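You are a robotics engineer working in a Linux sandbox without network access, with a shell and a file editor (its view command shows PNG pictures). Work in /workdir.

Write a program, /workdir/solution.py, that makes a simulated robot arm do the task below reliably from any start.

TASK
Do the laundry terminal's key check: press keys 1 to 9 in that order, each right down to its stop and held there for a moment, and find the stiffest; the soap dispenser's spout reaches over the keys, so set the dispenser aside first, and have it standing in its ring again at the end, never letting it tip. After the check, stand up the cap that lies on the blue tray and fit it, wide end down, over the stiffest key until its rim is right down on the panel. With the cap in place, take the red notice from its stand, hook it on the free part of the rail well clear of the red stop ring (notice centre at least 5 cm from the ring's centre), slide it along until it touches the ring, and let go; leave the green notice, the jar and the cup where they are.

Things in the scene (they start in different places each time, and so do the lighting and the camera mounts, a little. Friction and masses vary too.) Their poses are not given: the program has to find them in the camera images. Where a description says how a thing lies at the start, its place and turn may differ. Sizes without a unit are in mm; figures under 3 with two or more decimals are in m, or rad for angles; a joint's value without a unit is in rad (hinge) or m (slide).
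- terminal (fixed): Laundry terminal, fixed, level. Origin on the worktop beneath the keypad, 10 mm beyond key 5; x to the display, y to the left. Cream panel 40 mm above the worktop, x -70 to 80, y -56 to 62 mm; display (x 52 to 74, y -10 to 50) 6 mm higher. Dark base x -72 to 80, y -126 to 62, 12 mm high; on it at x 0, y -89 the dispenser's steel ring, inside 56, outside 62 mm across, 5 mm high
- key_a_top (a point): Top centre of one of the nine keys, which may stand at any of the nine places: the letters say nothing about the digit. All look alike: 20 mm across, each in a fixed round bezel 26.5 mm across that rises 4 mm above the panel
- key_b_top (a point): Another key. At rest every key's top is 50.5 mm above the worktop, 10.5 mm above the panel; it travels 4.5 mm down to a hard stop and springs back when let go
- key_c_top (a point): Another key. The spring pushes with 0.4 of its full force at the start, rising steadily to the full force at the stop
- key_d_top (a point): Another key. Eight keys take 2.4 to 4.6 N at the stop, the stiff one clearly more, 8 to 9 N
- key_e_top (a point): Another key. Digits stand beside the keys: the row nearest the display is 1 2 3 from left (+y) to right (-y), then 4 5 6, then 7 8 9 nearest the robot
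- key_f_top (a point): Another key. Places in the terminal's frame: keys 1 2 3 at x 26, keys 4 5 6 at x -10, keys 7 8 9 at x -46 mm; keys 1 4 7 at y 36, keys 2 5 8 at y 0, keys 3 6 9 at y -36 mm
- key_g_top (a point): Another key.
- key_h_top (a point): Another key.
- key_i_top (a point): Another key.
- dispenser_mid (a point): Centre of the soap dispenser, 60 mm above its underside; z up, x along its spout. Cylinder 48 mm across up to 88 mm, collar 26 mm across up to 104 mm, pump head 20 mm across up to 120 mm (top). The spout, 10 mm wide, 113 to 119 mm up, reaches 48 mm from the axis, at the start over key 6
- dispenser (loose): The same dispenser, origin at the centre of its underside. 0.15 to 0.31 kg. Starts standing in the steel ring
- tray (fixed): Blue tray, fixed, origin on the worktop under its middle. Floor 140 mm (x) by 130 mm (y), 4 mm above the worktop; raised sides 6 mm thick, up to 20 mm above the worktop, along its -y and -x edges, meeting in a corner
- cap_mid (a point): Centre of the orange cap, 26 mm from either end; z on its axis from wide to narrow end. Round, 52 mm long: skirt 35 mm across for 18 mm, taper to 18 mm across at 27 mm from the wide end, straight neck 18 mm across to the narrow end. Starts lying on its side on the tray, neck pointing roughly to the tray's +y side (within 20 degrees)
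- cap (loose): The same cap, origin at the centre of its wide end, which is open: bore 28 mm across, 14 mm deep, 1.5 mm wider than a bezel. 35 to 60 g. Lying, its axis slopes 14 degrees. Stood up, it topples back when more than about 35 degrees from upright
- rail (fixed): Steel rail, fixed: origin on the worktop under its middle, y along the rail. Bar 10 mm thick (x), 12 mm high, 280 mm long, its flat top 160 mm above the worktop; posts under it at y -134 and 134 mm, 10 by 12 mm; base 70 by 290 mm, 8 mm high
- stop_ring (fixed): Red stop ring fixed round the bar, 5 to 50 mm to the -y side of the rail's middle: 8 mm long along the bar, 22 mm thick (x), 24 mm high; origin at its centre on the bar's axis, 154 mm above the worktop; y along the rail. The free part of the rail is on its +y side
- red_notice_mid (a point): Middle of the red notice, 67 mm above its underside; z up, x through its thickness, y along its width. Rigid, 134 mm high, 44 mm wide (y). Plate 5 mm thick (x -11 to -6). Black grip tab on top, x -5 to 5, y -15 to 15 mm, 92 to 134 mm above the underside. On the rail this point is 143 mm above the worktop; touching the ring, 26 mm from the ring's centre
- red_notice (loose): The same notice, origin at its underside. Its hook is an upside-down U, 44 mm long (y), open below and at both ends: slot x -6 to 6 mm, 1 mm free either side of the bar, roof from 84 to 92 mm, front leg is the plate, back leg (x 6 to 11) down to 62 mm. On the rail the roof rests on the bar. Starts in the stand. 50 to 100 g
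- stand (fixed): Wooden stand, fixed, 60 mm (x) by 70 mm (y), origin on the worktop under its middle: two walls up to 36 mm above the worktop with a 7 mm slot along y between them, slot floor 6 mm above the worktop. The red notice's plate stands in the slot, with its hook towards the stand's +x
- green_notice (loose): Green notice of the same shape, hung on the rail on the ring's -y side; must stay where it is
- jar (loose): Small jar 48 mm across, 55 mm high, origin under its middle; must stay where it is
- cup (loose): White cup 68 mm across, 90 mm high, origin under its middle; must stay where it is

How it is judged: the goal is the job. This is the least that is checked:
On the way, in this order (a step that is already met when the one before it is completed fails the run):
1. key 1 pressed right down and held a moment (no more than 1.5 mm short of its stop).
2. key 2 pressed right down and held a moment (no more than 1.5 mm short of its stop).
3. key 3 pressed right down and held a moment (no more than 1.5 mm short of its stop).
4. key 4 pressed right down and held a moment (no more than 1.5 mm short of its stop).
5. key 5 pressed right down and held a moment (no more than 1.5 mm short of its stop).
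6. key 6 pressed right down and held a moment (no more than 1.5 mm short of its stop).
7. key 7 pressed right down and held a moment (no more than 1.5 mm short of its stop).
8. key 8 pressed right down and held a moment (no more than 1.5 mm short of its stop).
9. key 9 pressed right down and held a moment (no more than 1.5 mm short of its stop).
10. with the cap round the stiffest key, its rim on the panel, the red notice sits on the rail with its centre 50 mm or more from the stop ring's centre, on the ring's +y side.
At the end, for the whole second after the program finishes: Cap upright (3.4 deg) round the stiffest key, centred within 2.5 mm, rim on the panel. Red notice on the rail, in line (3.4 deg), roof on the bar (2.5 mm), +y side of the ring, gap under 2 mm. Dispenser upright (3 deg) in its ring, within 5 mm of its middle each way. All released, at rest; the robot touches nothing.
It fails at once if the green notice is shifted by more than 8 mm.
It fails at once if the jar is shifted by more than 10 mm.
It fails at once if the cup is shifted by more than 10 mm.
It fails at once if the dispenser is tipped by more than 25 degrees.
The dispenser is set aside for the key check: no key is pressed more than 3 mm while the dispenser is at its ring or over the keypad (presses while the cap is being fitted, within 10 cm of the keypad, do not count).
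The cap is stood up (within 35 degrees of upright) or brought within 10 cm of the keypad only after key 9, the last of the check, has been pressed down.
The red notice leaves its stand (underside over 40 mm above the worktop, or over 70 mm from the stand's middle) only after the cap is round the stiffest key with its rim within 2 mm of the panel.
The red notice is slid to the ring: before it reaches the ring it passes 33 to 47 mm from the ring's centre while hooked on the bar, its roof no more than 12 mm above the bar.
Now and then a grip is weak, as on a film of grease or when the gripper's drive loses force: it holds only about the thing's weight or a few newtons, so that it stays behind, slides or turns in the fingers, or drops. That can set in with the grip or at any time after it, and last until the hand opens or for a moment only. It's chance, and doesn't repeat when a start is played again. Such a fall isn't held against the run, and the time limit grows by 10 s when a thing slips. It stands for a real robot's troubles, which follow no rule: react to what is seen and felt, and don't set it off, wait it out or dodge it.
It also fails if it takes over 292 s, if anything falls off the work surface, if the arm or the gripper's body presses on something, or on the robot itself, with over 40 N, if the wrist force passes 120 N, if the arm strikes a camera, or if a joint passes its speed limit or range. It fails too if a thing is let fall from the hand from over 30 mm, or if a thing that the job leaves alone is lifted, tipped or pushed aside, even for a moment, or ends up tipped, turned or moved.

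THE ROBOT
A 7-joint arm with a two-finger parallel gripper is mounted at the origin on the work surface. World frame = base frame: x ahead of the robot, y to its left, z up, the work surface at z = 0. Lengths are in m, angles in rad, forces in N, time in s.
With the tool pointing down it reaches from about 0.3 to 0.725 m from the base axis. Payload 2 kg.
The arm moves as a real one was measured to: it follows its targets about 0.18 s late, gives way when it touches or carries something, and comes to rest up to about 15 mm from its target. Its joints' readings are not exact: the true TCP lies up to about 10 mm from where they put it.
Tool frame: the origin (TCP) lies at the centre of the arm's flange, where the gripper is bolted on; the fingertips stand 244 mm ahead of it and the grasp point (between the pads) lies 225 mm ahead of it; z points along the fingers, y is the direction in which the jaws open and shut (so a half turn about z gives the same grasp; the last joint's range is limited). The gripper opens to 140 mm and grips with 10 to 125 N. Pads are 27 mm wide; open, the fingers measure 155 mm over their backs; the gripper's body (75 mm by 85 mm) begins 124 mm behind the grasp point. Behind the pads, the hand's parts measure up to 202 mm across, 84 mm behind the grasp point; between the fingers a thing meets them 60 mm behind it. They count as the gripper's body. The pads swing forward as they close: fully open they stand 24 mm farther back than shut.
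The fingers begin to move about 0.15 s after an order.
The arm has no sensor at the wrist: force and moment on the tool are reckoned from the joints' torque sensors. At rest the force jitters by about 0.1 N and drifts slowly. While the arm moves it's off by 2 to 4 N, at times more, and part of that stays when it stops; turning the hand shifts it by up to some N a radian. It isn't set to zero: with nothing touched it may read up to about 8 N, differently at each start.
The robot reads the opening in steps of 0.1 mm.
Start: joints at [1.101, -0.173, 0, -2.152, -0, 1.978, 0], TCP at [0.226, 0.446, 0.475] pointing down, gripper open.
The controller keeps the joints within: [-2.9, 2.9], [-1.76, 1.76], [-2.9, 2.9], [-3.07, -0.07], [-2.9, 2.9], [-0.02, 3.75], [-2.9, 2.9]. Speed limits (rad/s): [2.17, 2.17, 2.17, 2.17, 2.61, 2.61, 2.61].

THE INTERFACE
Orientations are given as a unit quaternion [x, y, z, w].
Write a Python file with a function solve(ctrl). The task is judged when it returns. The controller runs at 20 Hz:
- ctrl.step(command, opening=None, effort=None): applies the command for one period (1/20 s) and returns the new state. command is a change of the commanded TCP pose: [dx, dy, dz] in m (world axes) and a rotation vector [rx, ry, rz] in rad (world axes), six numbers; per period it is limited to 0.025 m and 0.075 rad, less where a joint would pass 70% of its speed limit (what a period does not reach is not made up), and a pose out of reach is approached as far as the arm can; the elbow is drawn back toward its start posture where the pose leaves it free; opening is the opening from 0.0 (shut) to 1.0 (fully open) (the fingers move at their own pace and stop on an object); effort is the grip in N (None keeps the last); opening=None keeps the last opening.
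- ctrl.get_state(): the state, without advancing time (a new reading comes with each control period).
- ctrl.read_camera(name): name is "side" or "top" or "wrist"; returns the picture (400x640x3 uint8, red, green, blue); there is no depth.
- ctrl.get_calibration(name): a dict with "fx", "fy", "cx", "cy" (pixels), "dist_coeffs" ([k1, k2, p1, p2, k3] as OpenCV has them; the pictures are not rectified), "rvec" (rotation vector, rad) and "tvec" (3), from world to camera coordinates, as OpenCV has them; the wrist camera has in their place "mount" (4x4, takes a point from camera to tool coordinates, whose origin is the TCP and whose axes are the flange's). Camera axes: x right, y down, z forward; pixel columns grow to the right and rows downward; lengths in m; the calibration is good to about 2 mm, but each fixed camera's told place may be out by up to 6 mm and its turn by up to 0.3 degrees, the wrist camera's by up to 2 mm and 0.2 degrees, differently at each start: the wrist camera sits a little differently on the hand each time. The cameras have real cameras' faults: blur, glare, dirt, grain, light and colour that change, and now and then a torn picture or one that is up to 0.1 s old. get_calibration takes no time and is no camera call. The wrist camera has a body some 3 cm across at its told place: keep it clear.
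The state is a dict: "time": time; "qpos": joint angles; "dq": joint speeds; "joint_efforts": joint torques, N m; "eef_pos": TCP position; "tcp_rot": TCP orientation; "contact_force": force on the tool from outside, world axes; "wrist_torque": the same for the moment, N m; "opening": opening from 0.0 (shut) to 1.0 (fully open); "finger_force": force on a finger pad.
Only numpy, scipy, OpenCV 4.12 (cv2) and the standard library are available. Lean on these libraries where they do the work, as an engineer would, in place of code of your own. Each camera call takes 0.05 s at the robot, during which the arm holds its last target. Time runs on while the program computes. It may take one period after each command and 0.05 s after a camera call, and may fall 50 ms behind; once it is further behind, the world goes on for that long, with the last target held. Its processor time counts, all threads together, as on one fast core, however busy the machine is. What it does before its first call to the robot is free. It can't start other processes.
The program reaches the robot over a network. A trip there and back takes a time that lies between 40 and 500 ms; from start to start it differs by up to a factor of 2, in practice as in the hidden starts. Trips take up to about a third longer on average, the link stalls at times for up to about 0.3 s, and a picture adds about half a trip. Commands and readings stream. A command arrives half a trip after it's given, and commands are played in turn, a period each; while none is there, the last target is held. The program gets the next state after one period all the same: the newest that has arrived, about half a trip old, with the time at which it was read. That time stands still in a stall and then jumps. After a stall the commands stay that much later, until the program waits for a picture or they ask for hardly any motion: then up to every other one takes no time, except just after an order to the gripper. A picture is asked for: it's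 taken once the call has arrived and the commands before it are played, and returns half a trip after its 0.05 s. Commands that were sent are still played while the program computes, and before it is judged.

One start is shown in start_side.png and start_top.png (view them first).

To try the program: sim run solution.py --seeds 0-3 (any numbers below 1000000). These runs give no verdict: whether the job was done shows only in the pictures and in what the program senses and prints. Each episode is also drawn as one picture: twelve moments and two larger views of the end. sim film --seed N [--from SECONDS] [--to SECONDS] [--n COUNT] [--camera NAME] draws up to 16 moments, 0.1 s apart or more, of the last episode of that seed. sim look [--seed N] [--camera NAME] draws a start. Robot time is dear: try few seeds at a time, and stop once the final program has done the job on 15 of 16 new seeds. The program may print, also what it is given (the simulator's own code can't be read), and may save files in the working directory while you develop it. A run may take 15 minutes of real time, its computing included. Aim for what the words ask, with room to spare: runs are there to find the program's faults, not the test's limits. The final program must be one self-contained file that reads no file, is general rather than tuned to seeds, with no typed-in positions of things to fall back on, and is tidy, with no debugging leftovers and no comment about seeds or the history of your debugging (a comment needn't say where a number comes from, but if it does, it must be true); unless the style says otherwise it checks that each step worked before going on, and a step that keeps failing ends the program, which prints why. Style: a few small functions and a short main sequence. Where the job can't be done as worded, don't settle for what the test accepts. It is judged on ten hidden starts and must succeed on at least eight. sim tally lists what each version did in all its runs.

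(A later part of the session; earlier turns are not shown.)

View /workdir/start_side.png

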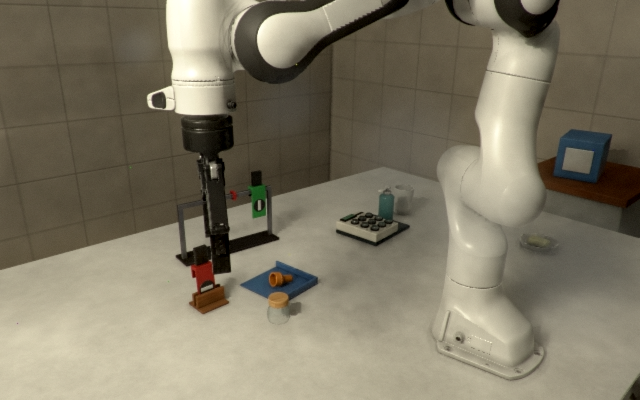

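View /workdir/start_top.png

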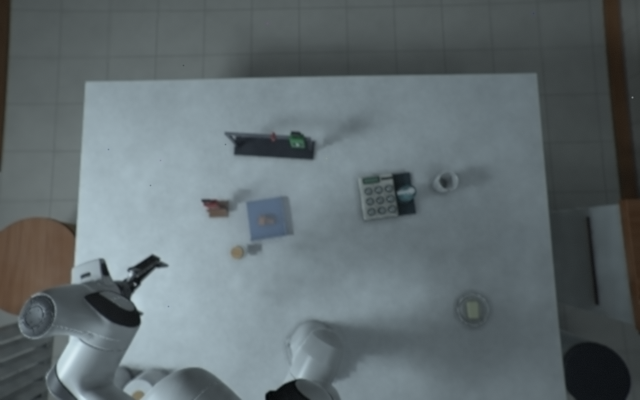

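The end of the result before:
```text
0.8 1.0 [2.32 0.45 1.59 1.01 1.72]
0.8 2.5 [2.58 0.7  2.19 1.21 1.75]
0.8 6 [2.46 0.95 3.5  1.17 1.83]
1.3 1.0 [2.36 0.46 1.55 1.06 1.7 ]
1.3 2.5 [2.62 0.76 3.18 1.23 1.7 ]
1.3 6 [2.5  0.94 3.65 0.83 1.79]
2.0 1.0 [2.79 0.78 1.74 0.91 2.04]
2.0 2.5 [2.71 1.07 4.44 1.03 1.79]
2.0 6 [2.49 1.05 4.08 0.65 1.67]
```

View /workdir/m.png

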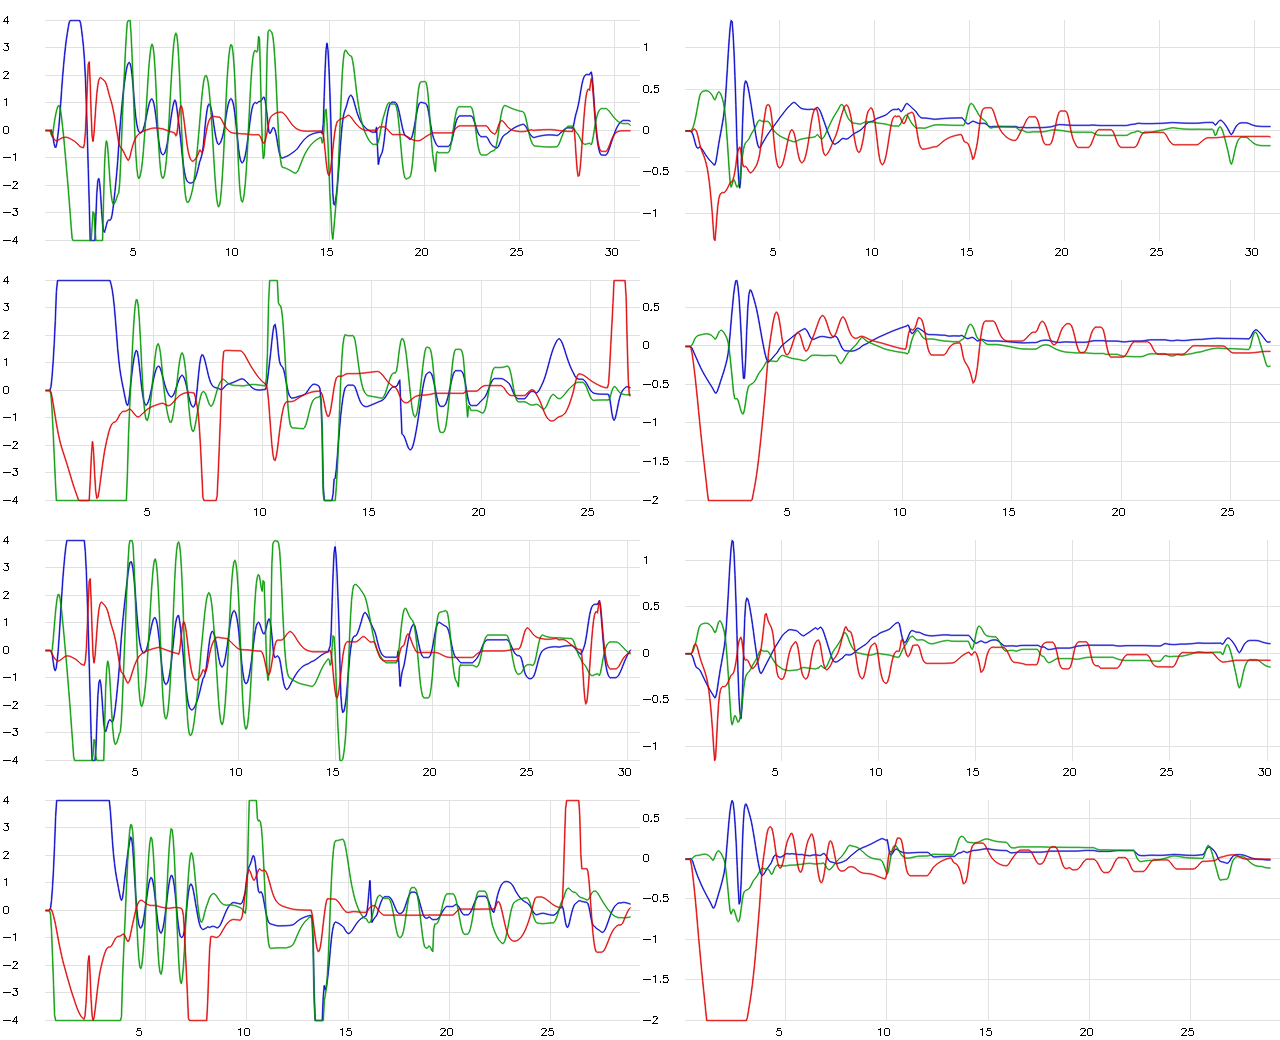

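```bash
cd /workdir; cat > dev/tune.py <<'E'
from fake import *
from multiprocessing import Pool
src=open('src/a_base.py').read()+open('src/b_arm.py').read()
def mk(f,ki,g): return src.replace('1.3 * DT',ki+' * DT').replace('2.5 * DT',g+' * DT').replace('[.6, .95, .5,','[%s, .95, %s,'%(f,f))
if __name__=='__main__':
  with Pool(4) as P:
    for f in (0,.15,.3):
      for ki in ('1.0','1.5'):
        for g in ('0.7','1.5','3'):
            print(f,ki,g,np.mean(P.starmap(test,[(mk(f,ki,g),s) for s in range(8)]),0).round(2))
  grid(sum([test(mk(.1,'1.2','1.5'),s,True) for s in range(4)],[]))
E
OMP_NUM_THREADS=1 python3 dev/tune.py
```

View /workdir/m.png

```text
0 1.0 0.7 [2.18 0.54 1.76 0.87 1.79]
0 1.0 1.5 [2.03 0.47 1.74 0.82 1.72]
0 1.0 3 [1.91 0.45 1.71 0.8  1.7 ]
0 1.5 0.7 [2.12 0.64 1.9  0.92 1.95]
0 1.5 1.5 [1.87 0.45 1.77 0.91 1.76]
0 1.5 3 [1.86 0.41 1.68 0.82 1.69]
0.15 1.0 0.7 [2.1  0.49 1.71 0.92 1.76]
0.15 1.0 1.5 [2.04 0.46 1.67 0.93 1.74]
0.15 1.0 3 [1.89 0.39 1.59 0.88 1.72]
0.15 1.5 0.7 [2.14 0.64 1.85 0.98 1.94]
0.15 1.5 1.5 [1.98 0.43 1.68 0.81 1.77]
0.15 1.5 3 [1.81 0.35 1.76 0.84 1.68]
0.3 1.0 0.7 [2.1  0.44 1.66 0.95 1.75]
0.3 1.0 1.5 [1.97 0.38 1.61 0.88 1.74]
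0.3 1.0 3 [1.93 0.4  1.59 0.92 1.71]
0.3 1.5 0.7 [2.23 0.61 1.81 0.87 1.92]
0.3 1.5 1.5 [2.1  0.44 1.66 0.91 1.72]
0.3 1.5 3 [2.28 0.43 1.56 0.92 1.66]
```

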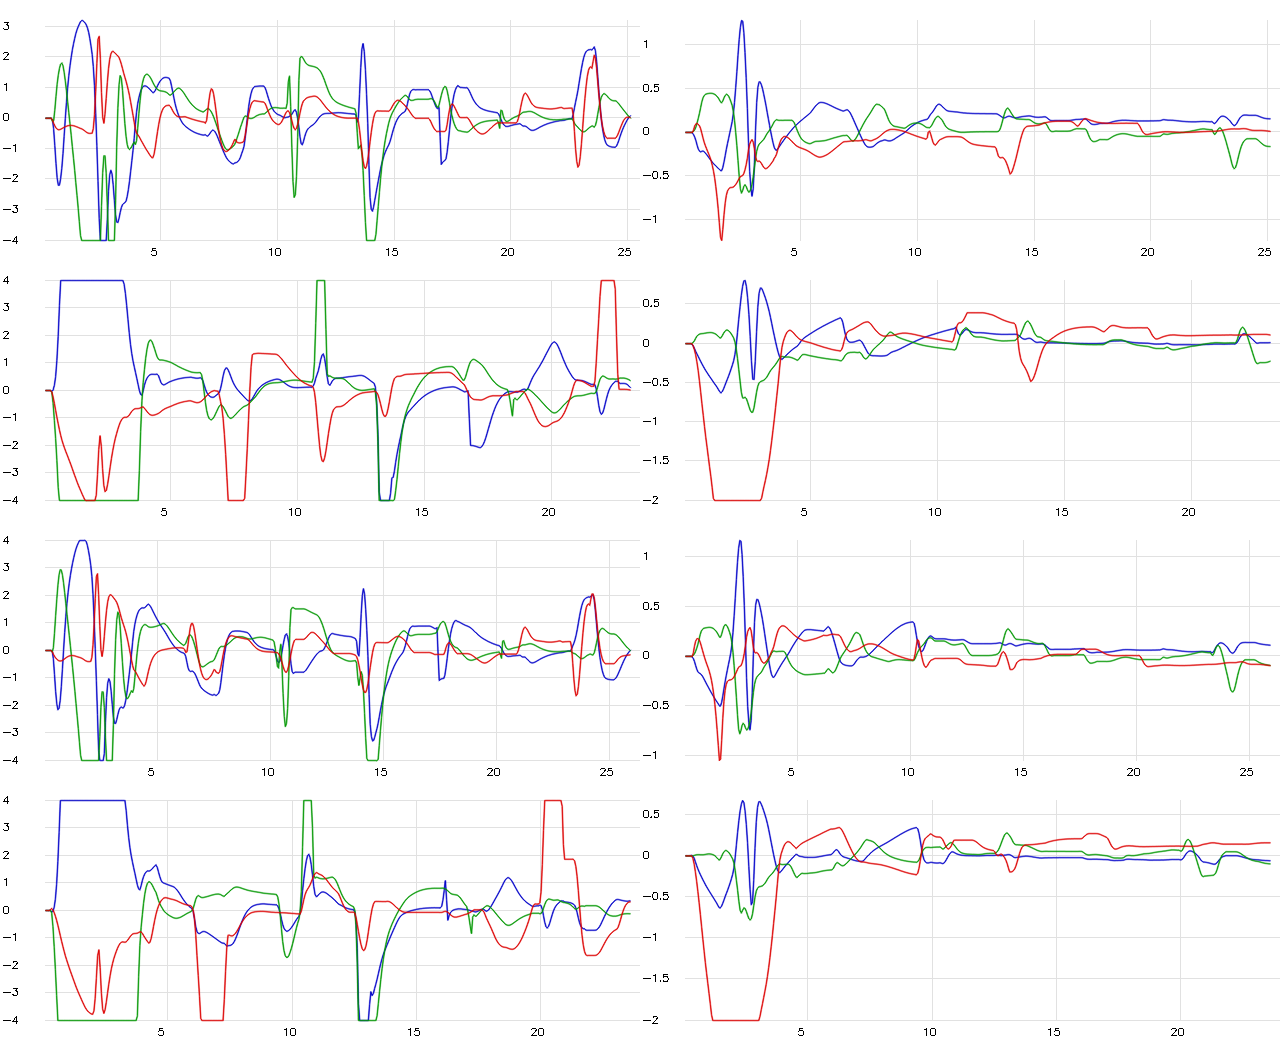

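```bash
cd /workdir; sed -i 's/\[.6, .95, .5,/[.15, .95, .15,/; s/2.5 \* DT/3 * DT/' src/b_arm.py
cat > src/c_models.py <<'E'
# ---------------------------------------------------------------- shapes
# A model is a list of convex parts (corner points, rough colour), the lowest first.

WORKTOP, CREAM, DARK, STEEL = (150, 150, 150), (160, 158, 148), (50, 52, 55), (105, 107, 110)
RED, GREEN, BLUE, TEAL = (140, 55, 55), (60, 110, 65), (60, 90, 125), (60, 100, 108)
ORANGE, WOOD, WHITE = (165, 105, 50), (105, 75, 52), (165, 165, 160)


def prism(outline, z, colour):
    """Sides and top of an upright solid; sizes in mm."""
    bottom, top = (np.c_[outline, np.full(len(outline), height)] * MM for height in z)
    return [(np.vstack([bottom, top]), 0.85 * np.array(colour)), (top, np.array(colour))]


def box(x, y, z, colour):
    return prism([(a, b) for a in x for b in y], z, colour)


def circle(across, centre=(0, 0)):
    angles = np.linspace(0, 2 * np.pi, 32, endpoint=False)
    return across / 2 * np.c_[np.cos(angles), np.sin(angles)] + centre


def cone(across, z, colour):
    ends = [np.c_[circle(size), np.full(32, height)] for size, height in zip(across, z)]
    return [(np.vstack(ends) * MM, np.array(colour))]


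def posed(model, pose):
    return [(apply(pose, points), colour) for points, colour in model]


def fingertip_reach(width):
    """How far the fingertips stand ahead of the grasp point; they swing back as they open."""
    return FINGERTIP - 24 * MM * (width / FULL_OPENING) ** 2.3


def hand_model(width):
    """The fingers, drawn a little too large, to hide what they cover in the wrist camera."""
    tip, gap, parts = fingertip_reach(width) / MM, width / 2 / MM, []
    for side in (-1, 1):
        parts += box((-16, 16), (side * (gap - 3), side * (gap + 11)), (tip - 70, tip + 2), DARK)[:1]
        link = [(x, side * y, tip - 38) for x in (-16, 16) for y in (gap, gap + 32)]
        link += [(x, side * y, -110) for x in (-23, 23) for y in (0, 68 + gap / 4)]
        parts.append((np.array(link) * MM, DARK))
    return parts


KEYS = [(x, y) for x in (26, -10, -46) for y in (36, 0, -36)]
PANEL_TOP, KEY_TOP, KEY_TRAVEL = 40 * MM, 50.5 * MM, 4.5 * MM
SOAP_RING = np.array([0, -89, 12]) * MM
TERMINAL = (box((-72, 80), (-126, 62), (0, 12), DARK) + box((-70, 80), (-56, 62), (12, 40), CREAM)
            + box((52, 74), (-10, 50), (40, 46), (75, 95, 80)))
for key in KEYS:
    TERMINAL += cone((26.5, 26.5), (40, 44), DARK) + cone((20, 20), (44, 50.5), DARK)
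    TERMINAL += cone((20, 20), (50.5, 50.5), (125, 130, 130))
    TERMINAL[-3:] = posed(TERMINAL[-3:], shift(np.r_[key, 0] * MM))
DISPENSER = (cone((48, 48), (0, 88), TEAL) + cone((26, 26), (88, 104), STEEL)
             + box((0, 48), (-5, 5), (113, 119), WHITE) + prism(circle(20), (104, 120), WHITE))
TRAY_FLOOR = 4 * MM
TRAY = box((-73, 73), (-68, 68), (0, 4), BLUE)
CAP = (cone((35, 35), (-26, -8), ORANGE) + cone((35, 18), (-8, 1), ORANGE)
       + cone((18, 18), (1, 26), ORANGE))     # origin at its middle
BAR_TOP = 160 * MM
RAIL = (box((-35, 35), (-145, 145), (0, 8), DARK) + box((-5, 5), (-140, -128), (8, 148), STEEL)
        + box((-5, 5), (128, 140), (8, 148), STEEL) + box((-5, 5), (-140, 140), (148, 160), STEEL))
STOP_RING = box((-11, 11), (-4, 4), (142, 166), RED)
NOTICE = (box((6, 11), (-22, 22), (62, 84), RED)[:1] + box((-11, -6), (-22, 22), (30, 84), RED)[:1]
          + box((-11, 11), (-22, 22), (84, 92), RED) + box((-5, 5), (-15, 15), (92, 134), DARK))
STAND = box((-30, 30), (-35, 35), (0, 6), WOOD) + box((-11, 11), (-35, 35), (6, 36), WOOD)
NOTICE_IN_STAND = shift(np.array([8.5, 0, 6]) * MM)


E
cat > src/d_vision.py <<'E'
# ---------------------------------------------------------------- vision

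HIDDEN = 255


def all_colours(rgb):
    """Brightness and two strengthened colour differences."""
    return np.float32(rgb) @ np.float32([[1, 3, 2], [1, -3, 2], [1, 0, -4]]) / 3


def orangeness(rgb):
    return np.maximum(np.float32(rgb) @ np.float32([[1], [0], [-1]]), 0)


class View:
    """A picture, with where it was taken from."""

    def __init__(self, picture, calibration, hand=None, width=0):
        self.lens = np.array([[calibration["fx"], 0, calibration["cx"]],
                              [0, calibration["fy"], calibration["cy"]], [0, 0, 1]])
        self.distortion = np.asarray(calibration["dist_coeffs"], float)
        if "mount" in calibration:
            self.camera = hand @ FLANGE @ calibration["mount"]
            self.fingers = posed(hand_model(width), hand)
        else:
            self.camera = np.linalg.inv(shift(calibration["tvec"]) @ turn(calibration["rvec"]))
            self.fingers = []
        self.to_camera = np.linalg.inv(self.camera)
        middle = np.float32(picture[20:280:4, 100:540:4]).reshape(-1, 3) + 1
        middle = middle[middle.sum(1) >= np.median(middle.sum(1))]
        cast = np.median(middle / middle.mean(1, keepdims=True), axis=0)
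        self.picture = np.float32(picture) * np.float32(WORKTOP / cast / np.median(middle))

    def pixels(self, points):
        local = apply(self.to_camera, points)
        flat = np.clip(local[..., :2] / np.maximum(local[..., 2:], .02), -1.6, 1.6)
        square = np.sum(flat ** 2, axis=-1, keepdims=True)
        flat = flat * (1 + self.distortion[0] * square + self.distortion[1] * square ** 2)
        return flat @ self.lens[:2, :2] + self.lens[:2, 2]

    def on_plane(self, pixels, z):
        flat = cv2.undistortPoints(np.array(pixels, float).reshape(-1, 1, 2), self.lens, self.distortion)
        rays = np.c_[flat[:, 0], np.ones(len(flat))] @ self.camera[:3, :3].T
        return place(self.camera) + rays * (z - self.camera[2, 3]) / rays[:, 2:]

    def part_map(self, parts):
        """For each pixel the number of the part seen there, from 1; 0 for none."""
        labels = np.zeros(self.picture.shape[:2], np.uint8)
        for number, (points, _) in enumerate(parts + self.fingers, 1):
            outline = cv2.convexHull(np.int32(self.pixels(points) * 16))
            cv2.fillConvexPoly(labels, outline, number if number <= len(parts) else HIDDEN, shift=4)
        return labels

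    def sketch(self, parts, margin=5):
        """The parts drawn on the bare worktop, and the pixel at the drawing's corner."""
        outlines = [self.pixels(points) for points, _ in parts]
        corner = np.floor(np.vstack(outlines).min(0)).astype(int) - margin
        size = np.ceil(np.vstack(outlines).max(0)).astype(int) + margin - corner
        drawing = np.full((*size[::-1] * 2, 3), WORKTOP[0], np.uint8)
        for outline, (_, colour) in zip(outlines, parts):
            outline = cv2.convexHull(np.int32((outline - corner) * 32 + 8))
            cv2.fillConvexPoly(drawing, outline, np.float64(colour).tolist(), shift=4)
        return cv2.GaussianBlur(cv2.resize(drawing, size, interpolation=cv2.INTER_AREA), (0, 0), 1), corner

    def search(self, model, guesses, reach, tint=all_colours, count=1):
        """Slide the model, in each guessed pose, over the picture: (likeness, pose), best first."""
        seen, found = tint(self.picture), []
        seen[self.part_map([]) == HIDDEN] = tint(WORKTOP)
        for guess in guesses:
            parts = posed(model, guess)
            middle = np.mean([points.mean(0) for points, _ in parts], axis=0)
            drawing, corner = self.sketch(parts)
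            slack = np.int32(np.ones(2) * reach * self.lens[0, 0] / apply(self.to_camera, middle)[2]) + 1
            window = cv2.warpAffine(seen, np.c_[np.eye(2), slack - corner], drawing.shape[1::-1] + 2 * slack,
                                    flags=cv2.INTER_NEAREST, borderValue=tint(WORKTOP).tolist())
            window[::4, ::4] += 12      # keeps featureless patches from matching
            likeness = cv2.matchTemplate(window, tint(drawing), cv2.TM_CCOEFF_NORMED)
            for _ in range(count):
                _, best, _, at = cv2.minMaxLoc(likeness)
                cv2.circle(likeness, at, max(drawing.shape) // 2, -1, -1)
                spot = self.on_plane(self.pixels(middle) + at - slack, middle[2])[0]
                found.append((best, shift(spot - middle) @ guess))
        return sorted(found, key=lambda match: -match[0])

    def model_edges(self, parts, tint):
        """Visible points on the parts' outlines, their outward normals, and the colour step there."""
        points, normals, owners = [], [], []
        for number, (corners, _) in enumerate(parts, 1):
            flat = self.pixels(corners)
            first = cv2.convexHull(np.float32(flat), returnPoints=False)[:, 0]
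            second = np.roll(first, -1)
            sides = flat[second] - flat[first]
            lengths = np.linalg.norm(sides, axis=1) + 1e-9
            along = np.arange(0, lengths.sum() - 1e-6, 2.5)
            side = np.searchsorted(np.cumsum(lengths), along)
            rest = ((np.cumsum(lengths)[side] - along) / lengths[side])[:, None]
            points.append(corners[first[side]] * rest + corners[second[side]] * (1 - rest))
            normals.append((sides[:, ::-1] * [1, -1] / lengths[:, None])[side])
            owners.append(np.full(len(side), number))
        points, normals, owners = map(np.concatenate, (points, normals, owners))
        beside = np.float32(self.pixels(points)[:, None] + normals[:, None] * [[-1.2], [2]])
        inside, outside = cv2.remap(self.part_map(parts), beside, None, cv2.INTER_NEAREST, borderValue=HIDDEN).T
        colours = tint([WORKTOP] + [colour for _, colour in parts] + [DARK] * HIDDEN)
        steps = colours[outside] - colours[inside]
        keep = (inside == owners) & (outside < owners) & (np.linalg.norm(steps, axis=1) > 25)
        return points[keep], normals[keep], steps[keep] / np.linalg.norm(steps[keep], axis=1, keepdims=True)

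    def edge_offsets(self, points, normals, steps, tint, reach):
        """How far along each normal the expected colour step is really seen, and how clearly."""
        offsets = np.arange(-reach - 1.5, reach + 1.6, .5)
        across = np.float32(self.pixels(points)[:, None] + normals[:, None] * offsets[:, None])
        profile = np.einsum("ijk,ik->ij", tint(cv2.remap(self.picture, across, None, cv2.INTER_CUBIC)), steps)
        slope, offsets = profile[:, 4:] - profile[:, :-4], offsets[2:-2]
        peak = np.argmax(slope * np.exp(-.5 * (offsets / reach) ** 2), axis=1)
        height = slope[np.arange(len(peak)), peak]
        crest = np.maximum(slope - .6 * height[:, None], 1e-6) * (abs(offsets - offsets[peak, None]) < 2)
        return crest @ offsets / crest.sum(1), np.clip((height - 3) / 15, 0, 1)

    def fit(self, model, pose, free=(0, 1, 5), tint=all_colours, reaches=(6, 4, 3, 2, 2)):
        """Pull the model's outlines onto the picture's edges, changing the `free` twist components.

        Returns the pose and the share of the outlines that lies on an edge."""
        free, share = list(free), 0
        scale = np.repeat([MM, .02], 3)
        for reach in reaches:
            points, normals, steps = self.model_edges(posed(model, pose), tint)
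            if len(points) < 8:
                return pose, 0
            offsets, clarity = self.edge_offsets(points, normals, steps, tint, reach)
            local, flat = apply(np.linalg.inv(pose), points), self.pixels(points)
            slopes = np.transpose([np.sum((self.pixels(apply(nudged(pose, unit), local)) - flat) * normals, 1)
                                   for unit in np.diag(scale)[free]])
            step = np.zeros(6)
            for _ in range(6):
                misses = offsets - slopes @ step[free]
                weighted = slopes.T * clarity / (1 + (3 * misses / reach) ** 2)
                step[free] = np.linalg.solve(weighted @ slopes + .05 * np.eye(len(free)), weighted @ offsets)
            pose, share = nudged(pose, step * scale), np.mean((abs(misses) < 1.2) & (clarity > .2))
        return pose, share


E
cat > dev/lib.py <<'E'
import glob,pickle,time,sys
from util import *
exec(''.join(open(f).read()+'\n' for f in sorted(glob.glob('/workdir/src/*.py'))))
np.set_printoptions(precision=4,suppress=True,linewidth=160)
def hand(s): return shift(s['eef_pos'])@turn(Rotation.from_quat(s['tcp_rot']).as_rotvec())@GRASP_POINT
def overlay(v,model,pose,tint=all_colours,size=420,text=''):
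    P=np.vstack([v.pixels(p) for p,_ in posed(model,pose)]);c=(P.min(0)+P.max(0))/2;r=min(max(np.ptp(P,axis=0))/2+12,320);k=size/2/r
    M=np.c_[np.eye(2)*k,size/2-c*k];im=cv2.warpAffine(np.clip(v.picture[...,::-1]*1.3,0,255).astype(np.uint8),M,(size,size),flags=cv2.INTER_CUBIC)
    pts,n,s=v.model_edges(posed(model,pose),tint)
    for p in v.pixels(pts)*k+M[:,2]: cv2.circle(im,tuple(np.int32(p*16).tolist()),18,(0,255,255),-1,16,4)
    cv2.putText(im,text,(3,14),0,.45,(255,0,0));return im
def ps(p): return '%s yaw %.1f'%((place(p)*1e3).round(1),np.degrees(yaw_of(p)))
E
cat > dev/v1.py <<'E'
from lib import *
cal,log,ims=pickle.load(open('data/p1.pkl','rb'))
V=[View(im,cal[n],hand(s),s['opening']*.14) for t,n,im,s in ims]
def lying(p,h): return level(np.r_[p[:2],p[2]+.015],h)@turn(np.radians(104)*Y)
o=[]
def go(i,model,gs,reach,free=(0,1,5),tint=all_colours):
    t=time.process_time();l,p=V[i].search(model,gs,reach,tint)[0];t1=time.process_time();p2,sh=V[i].fit(model,p,free,tint)
    print(i,'%.2f'%l,ps(p),'->',ps(p2),'%.2f'%sh,'t %.2f %.2f'%(t1-t,time.process_time()-t1));o.append(overlay(V[i],model,p2,tint,360));return p2
T=go(0,TERMINAL,[level([.5,0,0],y) for y in np.radians(range(-40,41,8))],np.array([.55,.3]))
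for i in(2,4,6,7): T=go(i,TERMINAL,[T],.02,(0,1,2,5))
for i in(4,6): go(i,DISPENSER,[T@level(SOAP_RING,1.7)],.01)
for i in(3,4,7): go(i,CAP,[lying([.48,.065,.004],h) for h in np.radians(range(0,360,20))],.05,tint=orangeness)
R=go(0,RAIL,[level([.5,0,0],y) for y in np.radians(range(-40,41,8))],np.array([.55,.3]))
R=go(2,RAIL,[R],.02);go(2,STOP_RING,[R],.06,(0,1))
for i in (1,2,3): go(i,STAND+posed(NOTICE,NOTICE_IN_STAND),[level([.52,.376,0],y) for y in np.radians(range(0,360,15))],.03)
grid(o,4)
z=[]
for i in(4,6):
    im=ims[i][2][...,::-1].copy();im[V[i].part_map([])==255,2]+=80;z.append(im)
grid(z,2,'m2.png')
E
OMP_NUM_THREADS=1 python3 dev/v1.py
```

View /workdir/m.png

View /workdir/m2.png

```text
0 0.70 [ 561.7 -170.3   -0. ] yaw 8.0 -> [ 563.  -176.9   -0. ] yaw 11.5 0.70 t 0.48 0.03
2 0.63 [ 572.4 -201.1   -0. ] yaw 11.5 -> [ 572.7 -200.9    6.6] yaw 10.7 0.88 t 0.02 0.03
4 0.70 [ 569.  -197.     6.6] yaw 10.7 -> [ 571.  -196.9    4.7] yaw 11.2 0.84 t 0.03 0.03
6 0.44 [ 569.7 -196.9    4.7] yaw 11.2 -> [ 570.9 -197.     4.7] yaw 11.2 0.87 t 0.03 0.03
7 0.41 [ 569.8 -195.     4.7] yaw 11.2 -> [ 571.8 -194.3    4.6] yaw 11.3 0.84 t 0.03 0.03
4 0.36 [ 589.3 -281.6   16.6] yaw 108.7 -> [ 589.6 -282.3   16.6] yaw 109.5 0.53 t 0.02 0.01
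6 0.49 [ 581.9 -282.8   16.6] yaw 108.7 -> [ 587.5 -282.7   16.6] yaw 111.0 0.55 t 0.01 0.01
3 0.87 [523.6  53.3  19. ] yaw -160.0 -> [523.5  53.3  19. ] yaw -156.8 0.87 t 0.04 0.01
4 0.86 [519.  50.  19.] yaw -160.0 -> [518.8  48.6  19. ] yaw -155.6 0.81 t 0.04 0.01
7 0.83 [518.8  52.7  19. ] yaw -160.0 -> [518.9  51.7  19. ] yaw -153.9 0.73 t 0.05 0.01
0 0.85 [651.1  98.6   0. ] yaw 0.0 -> [656.1 103.6   0. ] yaw -0.4 0.62 t 0.44 0.01
2 0.80 [669.6  86.7   0. ] yaw -0.4 -> [673.5  84.    0. ] yaw 0.2 0.47 t 0.02 0.01
2 0.53 [674.2  56.1   0. ] yaw 0.2 -> [673.2  56.5   0. ] yaw 0.2 0.73 t 0.02 0.01
1 0.68 [542.1 369.2   0. ] yaw -15.0 -> [543.9 368.3   0. ] yaw -7.6 0.51 t 0.30 0.01
2 0.72 [543.9 363.9   0. ] yaw 0.0 -> [543.4 362.3   0. ] yaw -3.2 0.51 t 0.35 0.01
3 0.73 [540.4 366.5   0. ] yaw 0.0 -> [540.  368.2   0. ] yaw -6.5 0.48 t 0.50 0.01
```

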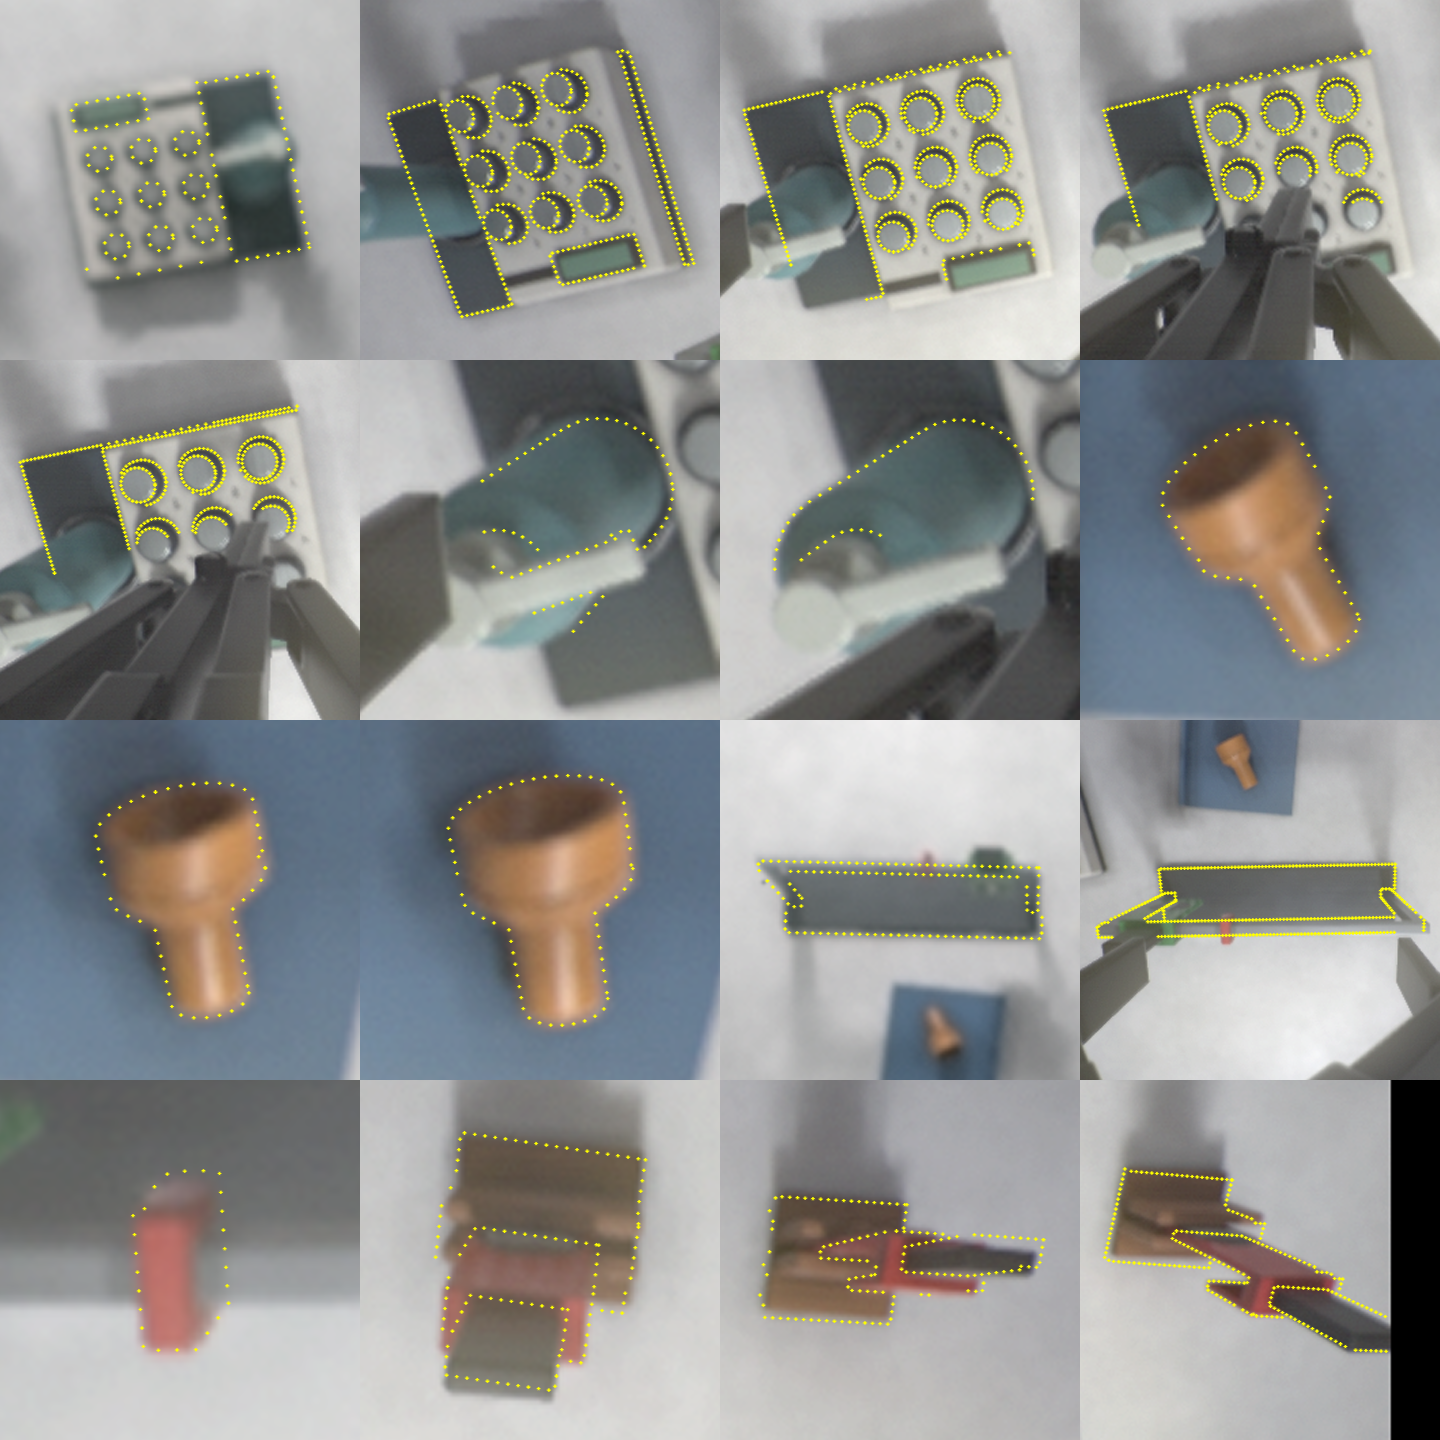

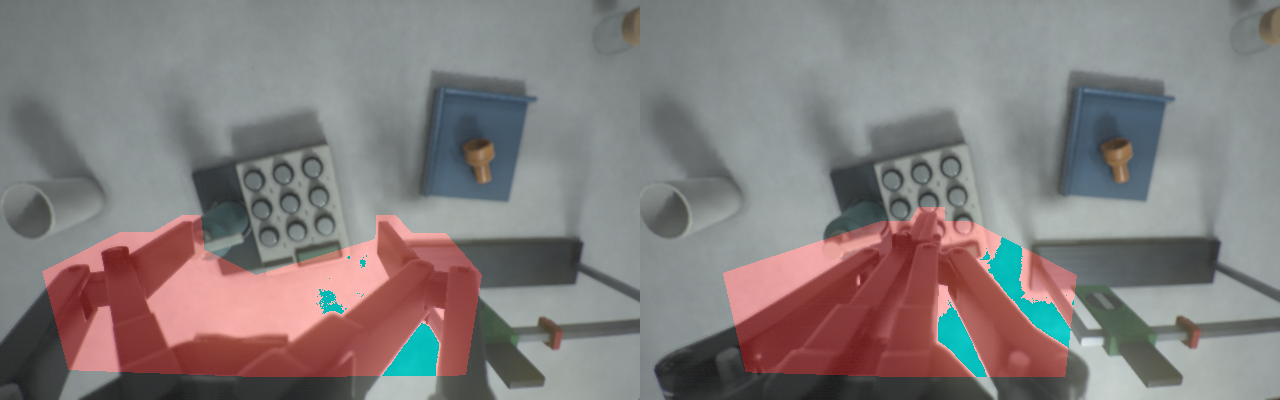

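```bash
cd /workdir; python3 - <<'E'
s=open('src/c_models.py').read()
a=s.index("        link = [(x, side");b=s.index("        parts.append((np.array(link)")
s=s[:a]+"""        joints = [(gap + 8, tip - 46), (gap + 30, tip - 46), (gap, tip - 66), (68 + gap / 2, -100), (0, -140)]
        link = [(x, side * y, z) for x in (-15, 40) for y, z in joints]
"""+s[b:]
open('src/c_models.py','w').write(s)
E
cat > dev/v2.py <<'E'
from lib import *
cal,log,ims=pickle.load(open('data/p1.pkl','rb'))
V=[View(im,cal[n],hand(s),s['opening']*.14) for t,n,im,s in ims]
T=level([.571,-.197,.0047],.195)
for i in [2,3,4]+list(range(6,14)):
    p,sh=V[i].fit(TERMINAL,T,(0,1,2,5));p6,s6=V[i].fit(TERMINAL,p,range(6))
    print(i,ps(p),round(sh,2),'|',ps(p6),np.degrees(p6[:2,2]).round(2),round(s6,2),ims[i][3]['qpos'])
z=[]
for i in(4,6):
    im=ims[i][2][...,::-1].copy();im[V[i].part_map([])==255,2]=200;z.append(im)
grid(z,2,'m2.png')
E
OMP_NUM_THREADS=1 python3 dev/v2.py; mkdir -p tops; for s in $(seq 0 35); do f=$(sim look --seed $s --camera top | awk '{print $2}'); cp $f tops/$s.png; done; cd dev; python3 -c "
from util import *
grid([cv2.imread('../tops/%d.png'%i)[100:330,150:500] for i in range(6,36)],5)"
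```

View /workdir/m.png

View /workdir/m2.png

```text
2 [ 572.7 -200.9    6.6] yaw 10.7 0.88 | [ 573.1 -204.9    2. ] yaw 11.0 [-0.94  1.03] 0.88 [ 0.2289  0.3515 -0.0784 -1.4476  0.0297  1.8053  0.1645]
3 [ 576.3 -196.9    6.2] yaw 11.3 0.7 | [ 577.8 -201.     2.1] yaw 11.4 [-0.6   0.82] 0.71 [ 0.1701 -0.0712 -0.0324 -2.3451  0.0058  2.2612  0.1613]
4 [ 571.  -197.1    3.6] yaw 11.1 0.84 | [ 570.8 -197.9    2.2] yaw 11.1 [0.7  0.93] 0.85 [-0.2203  0.1558 -0.0973 -1.9459  0.0014  2.0903 -0.2972]
6 [ 570.9 -197.     4.7] yaw 11.2 0.87 | [ 571.  -197.7    2.8] yaw 11.1 [0.19 0.7 ] 0.87 [-0.2553  0.1558 -0.0612 -1.9459  0.0014  2.0906 -0.2973]
7 [ 571.8 -194.3    4.7] yaw 11.3 0.83 | [ 571.5 -194.9    3.2] yaw 11.3 [0.56 0.52] 0.82 [-0.2583  0.221  -0.0276 -2.0469  0.0014  2.2576 -0.2972]
8 [ 571.9 -194.4    4.7] yaw 11.3 0.82 | [ 572.  -195.     3.2] yaw 11.3 [0.16 0.52] 0.83 [-0.2613  0.2217 -0.0195 -2.0469  0.0014  2.261  -0.2972]
9 [ 571.8 -194.4    4.9] yaw 11.2 0.83 | [ 571.7 -194.8    3.7] yaw 11.2 [0.29 0.39] 0.81 [-0.2673  0.2218 -0.018  -2.0469  0.0014  2.2611 -0.2972]
10 [ 572.1 -194.7    4.3] yaw 11.2 0.8 | [ 572.3 -195.6    2.2] yaw 11.2 [0.09 0.7 ] 0.82 [-0.2673  0.2218 -0.0043 -2.049   0.0014  2.2611 -0.2866]
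11 [ 571.9 -194.5    4.6] yaw 11.3 0.82 | [ 571.9 -195.     3.3] yaw 11.3 [0.12 0.48] 0.81 [-0.2769  0.2218 -0.0043 -2.049   0.0014  2.261  -0.2866]
12 [ 571.9 -194.6    4.5] yaw 11.3 0.81 | [ 572.  -195.2    3.1] yaw 11.2 [0.15 0.55] 0.82 [-0.2771  0.2134 -0.0043 -2.049   0.0014  2.2611 -0.2866]
13 [ 571.8 -194.5    4.8] yaw 11.2 0.81 | [ 571.7 -194.9    3.7] yaw 11.2 [0.26 0.42] 0.81 [-0.2773  0.2156 -0.0043 -2.0502  0.0014  2.261  -0.2866]
```

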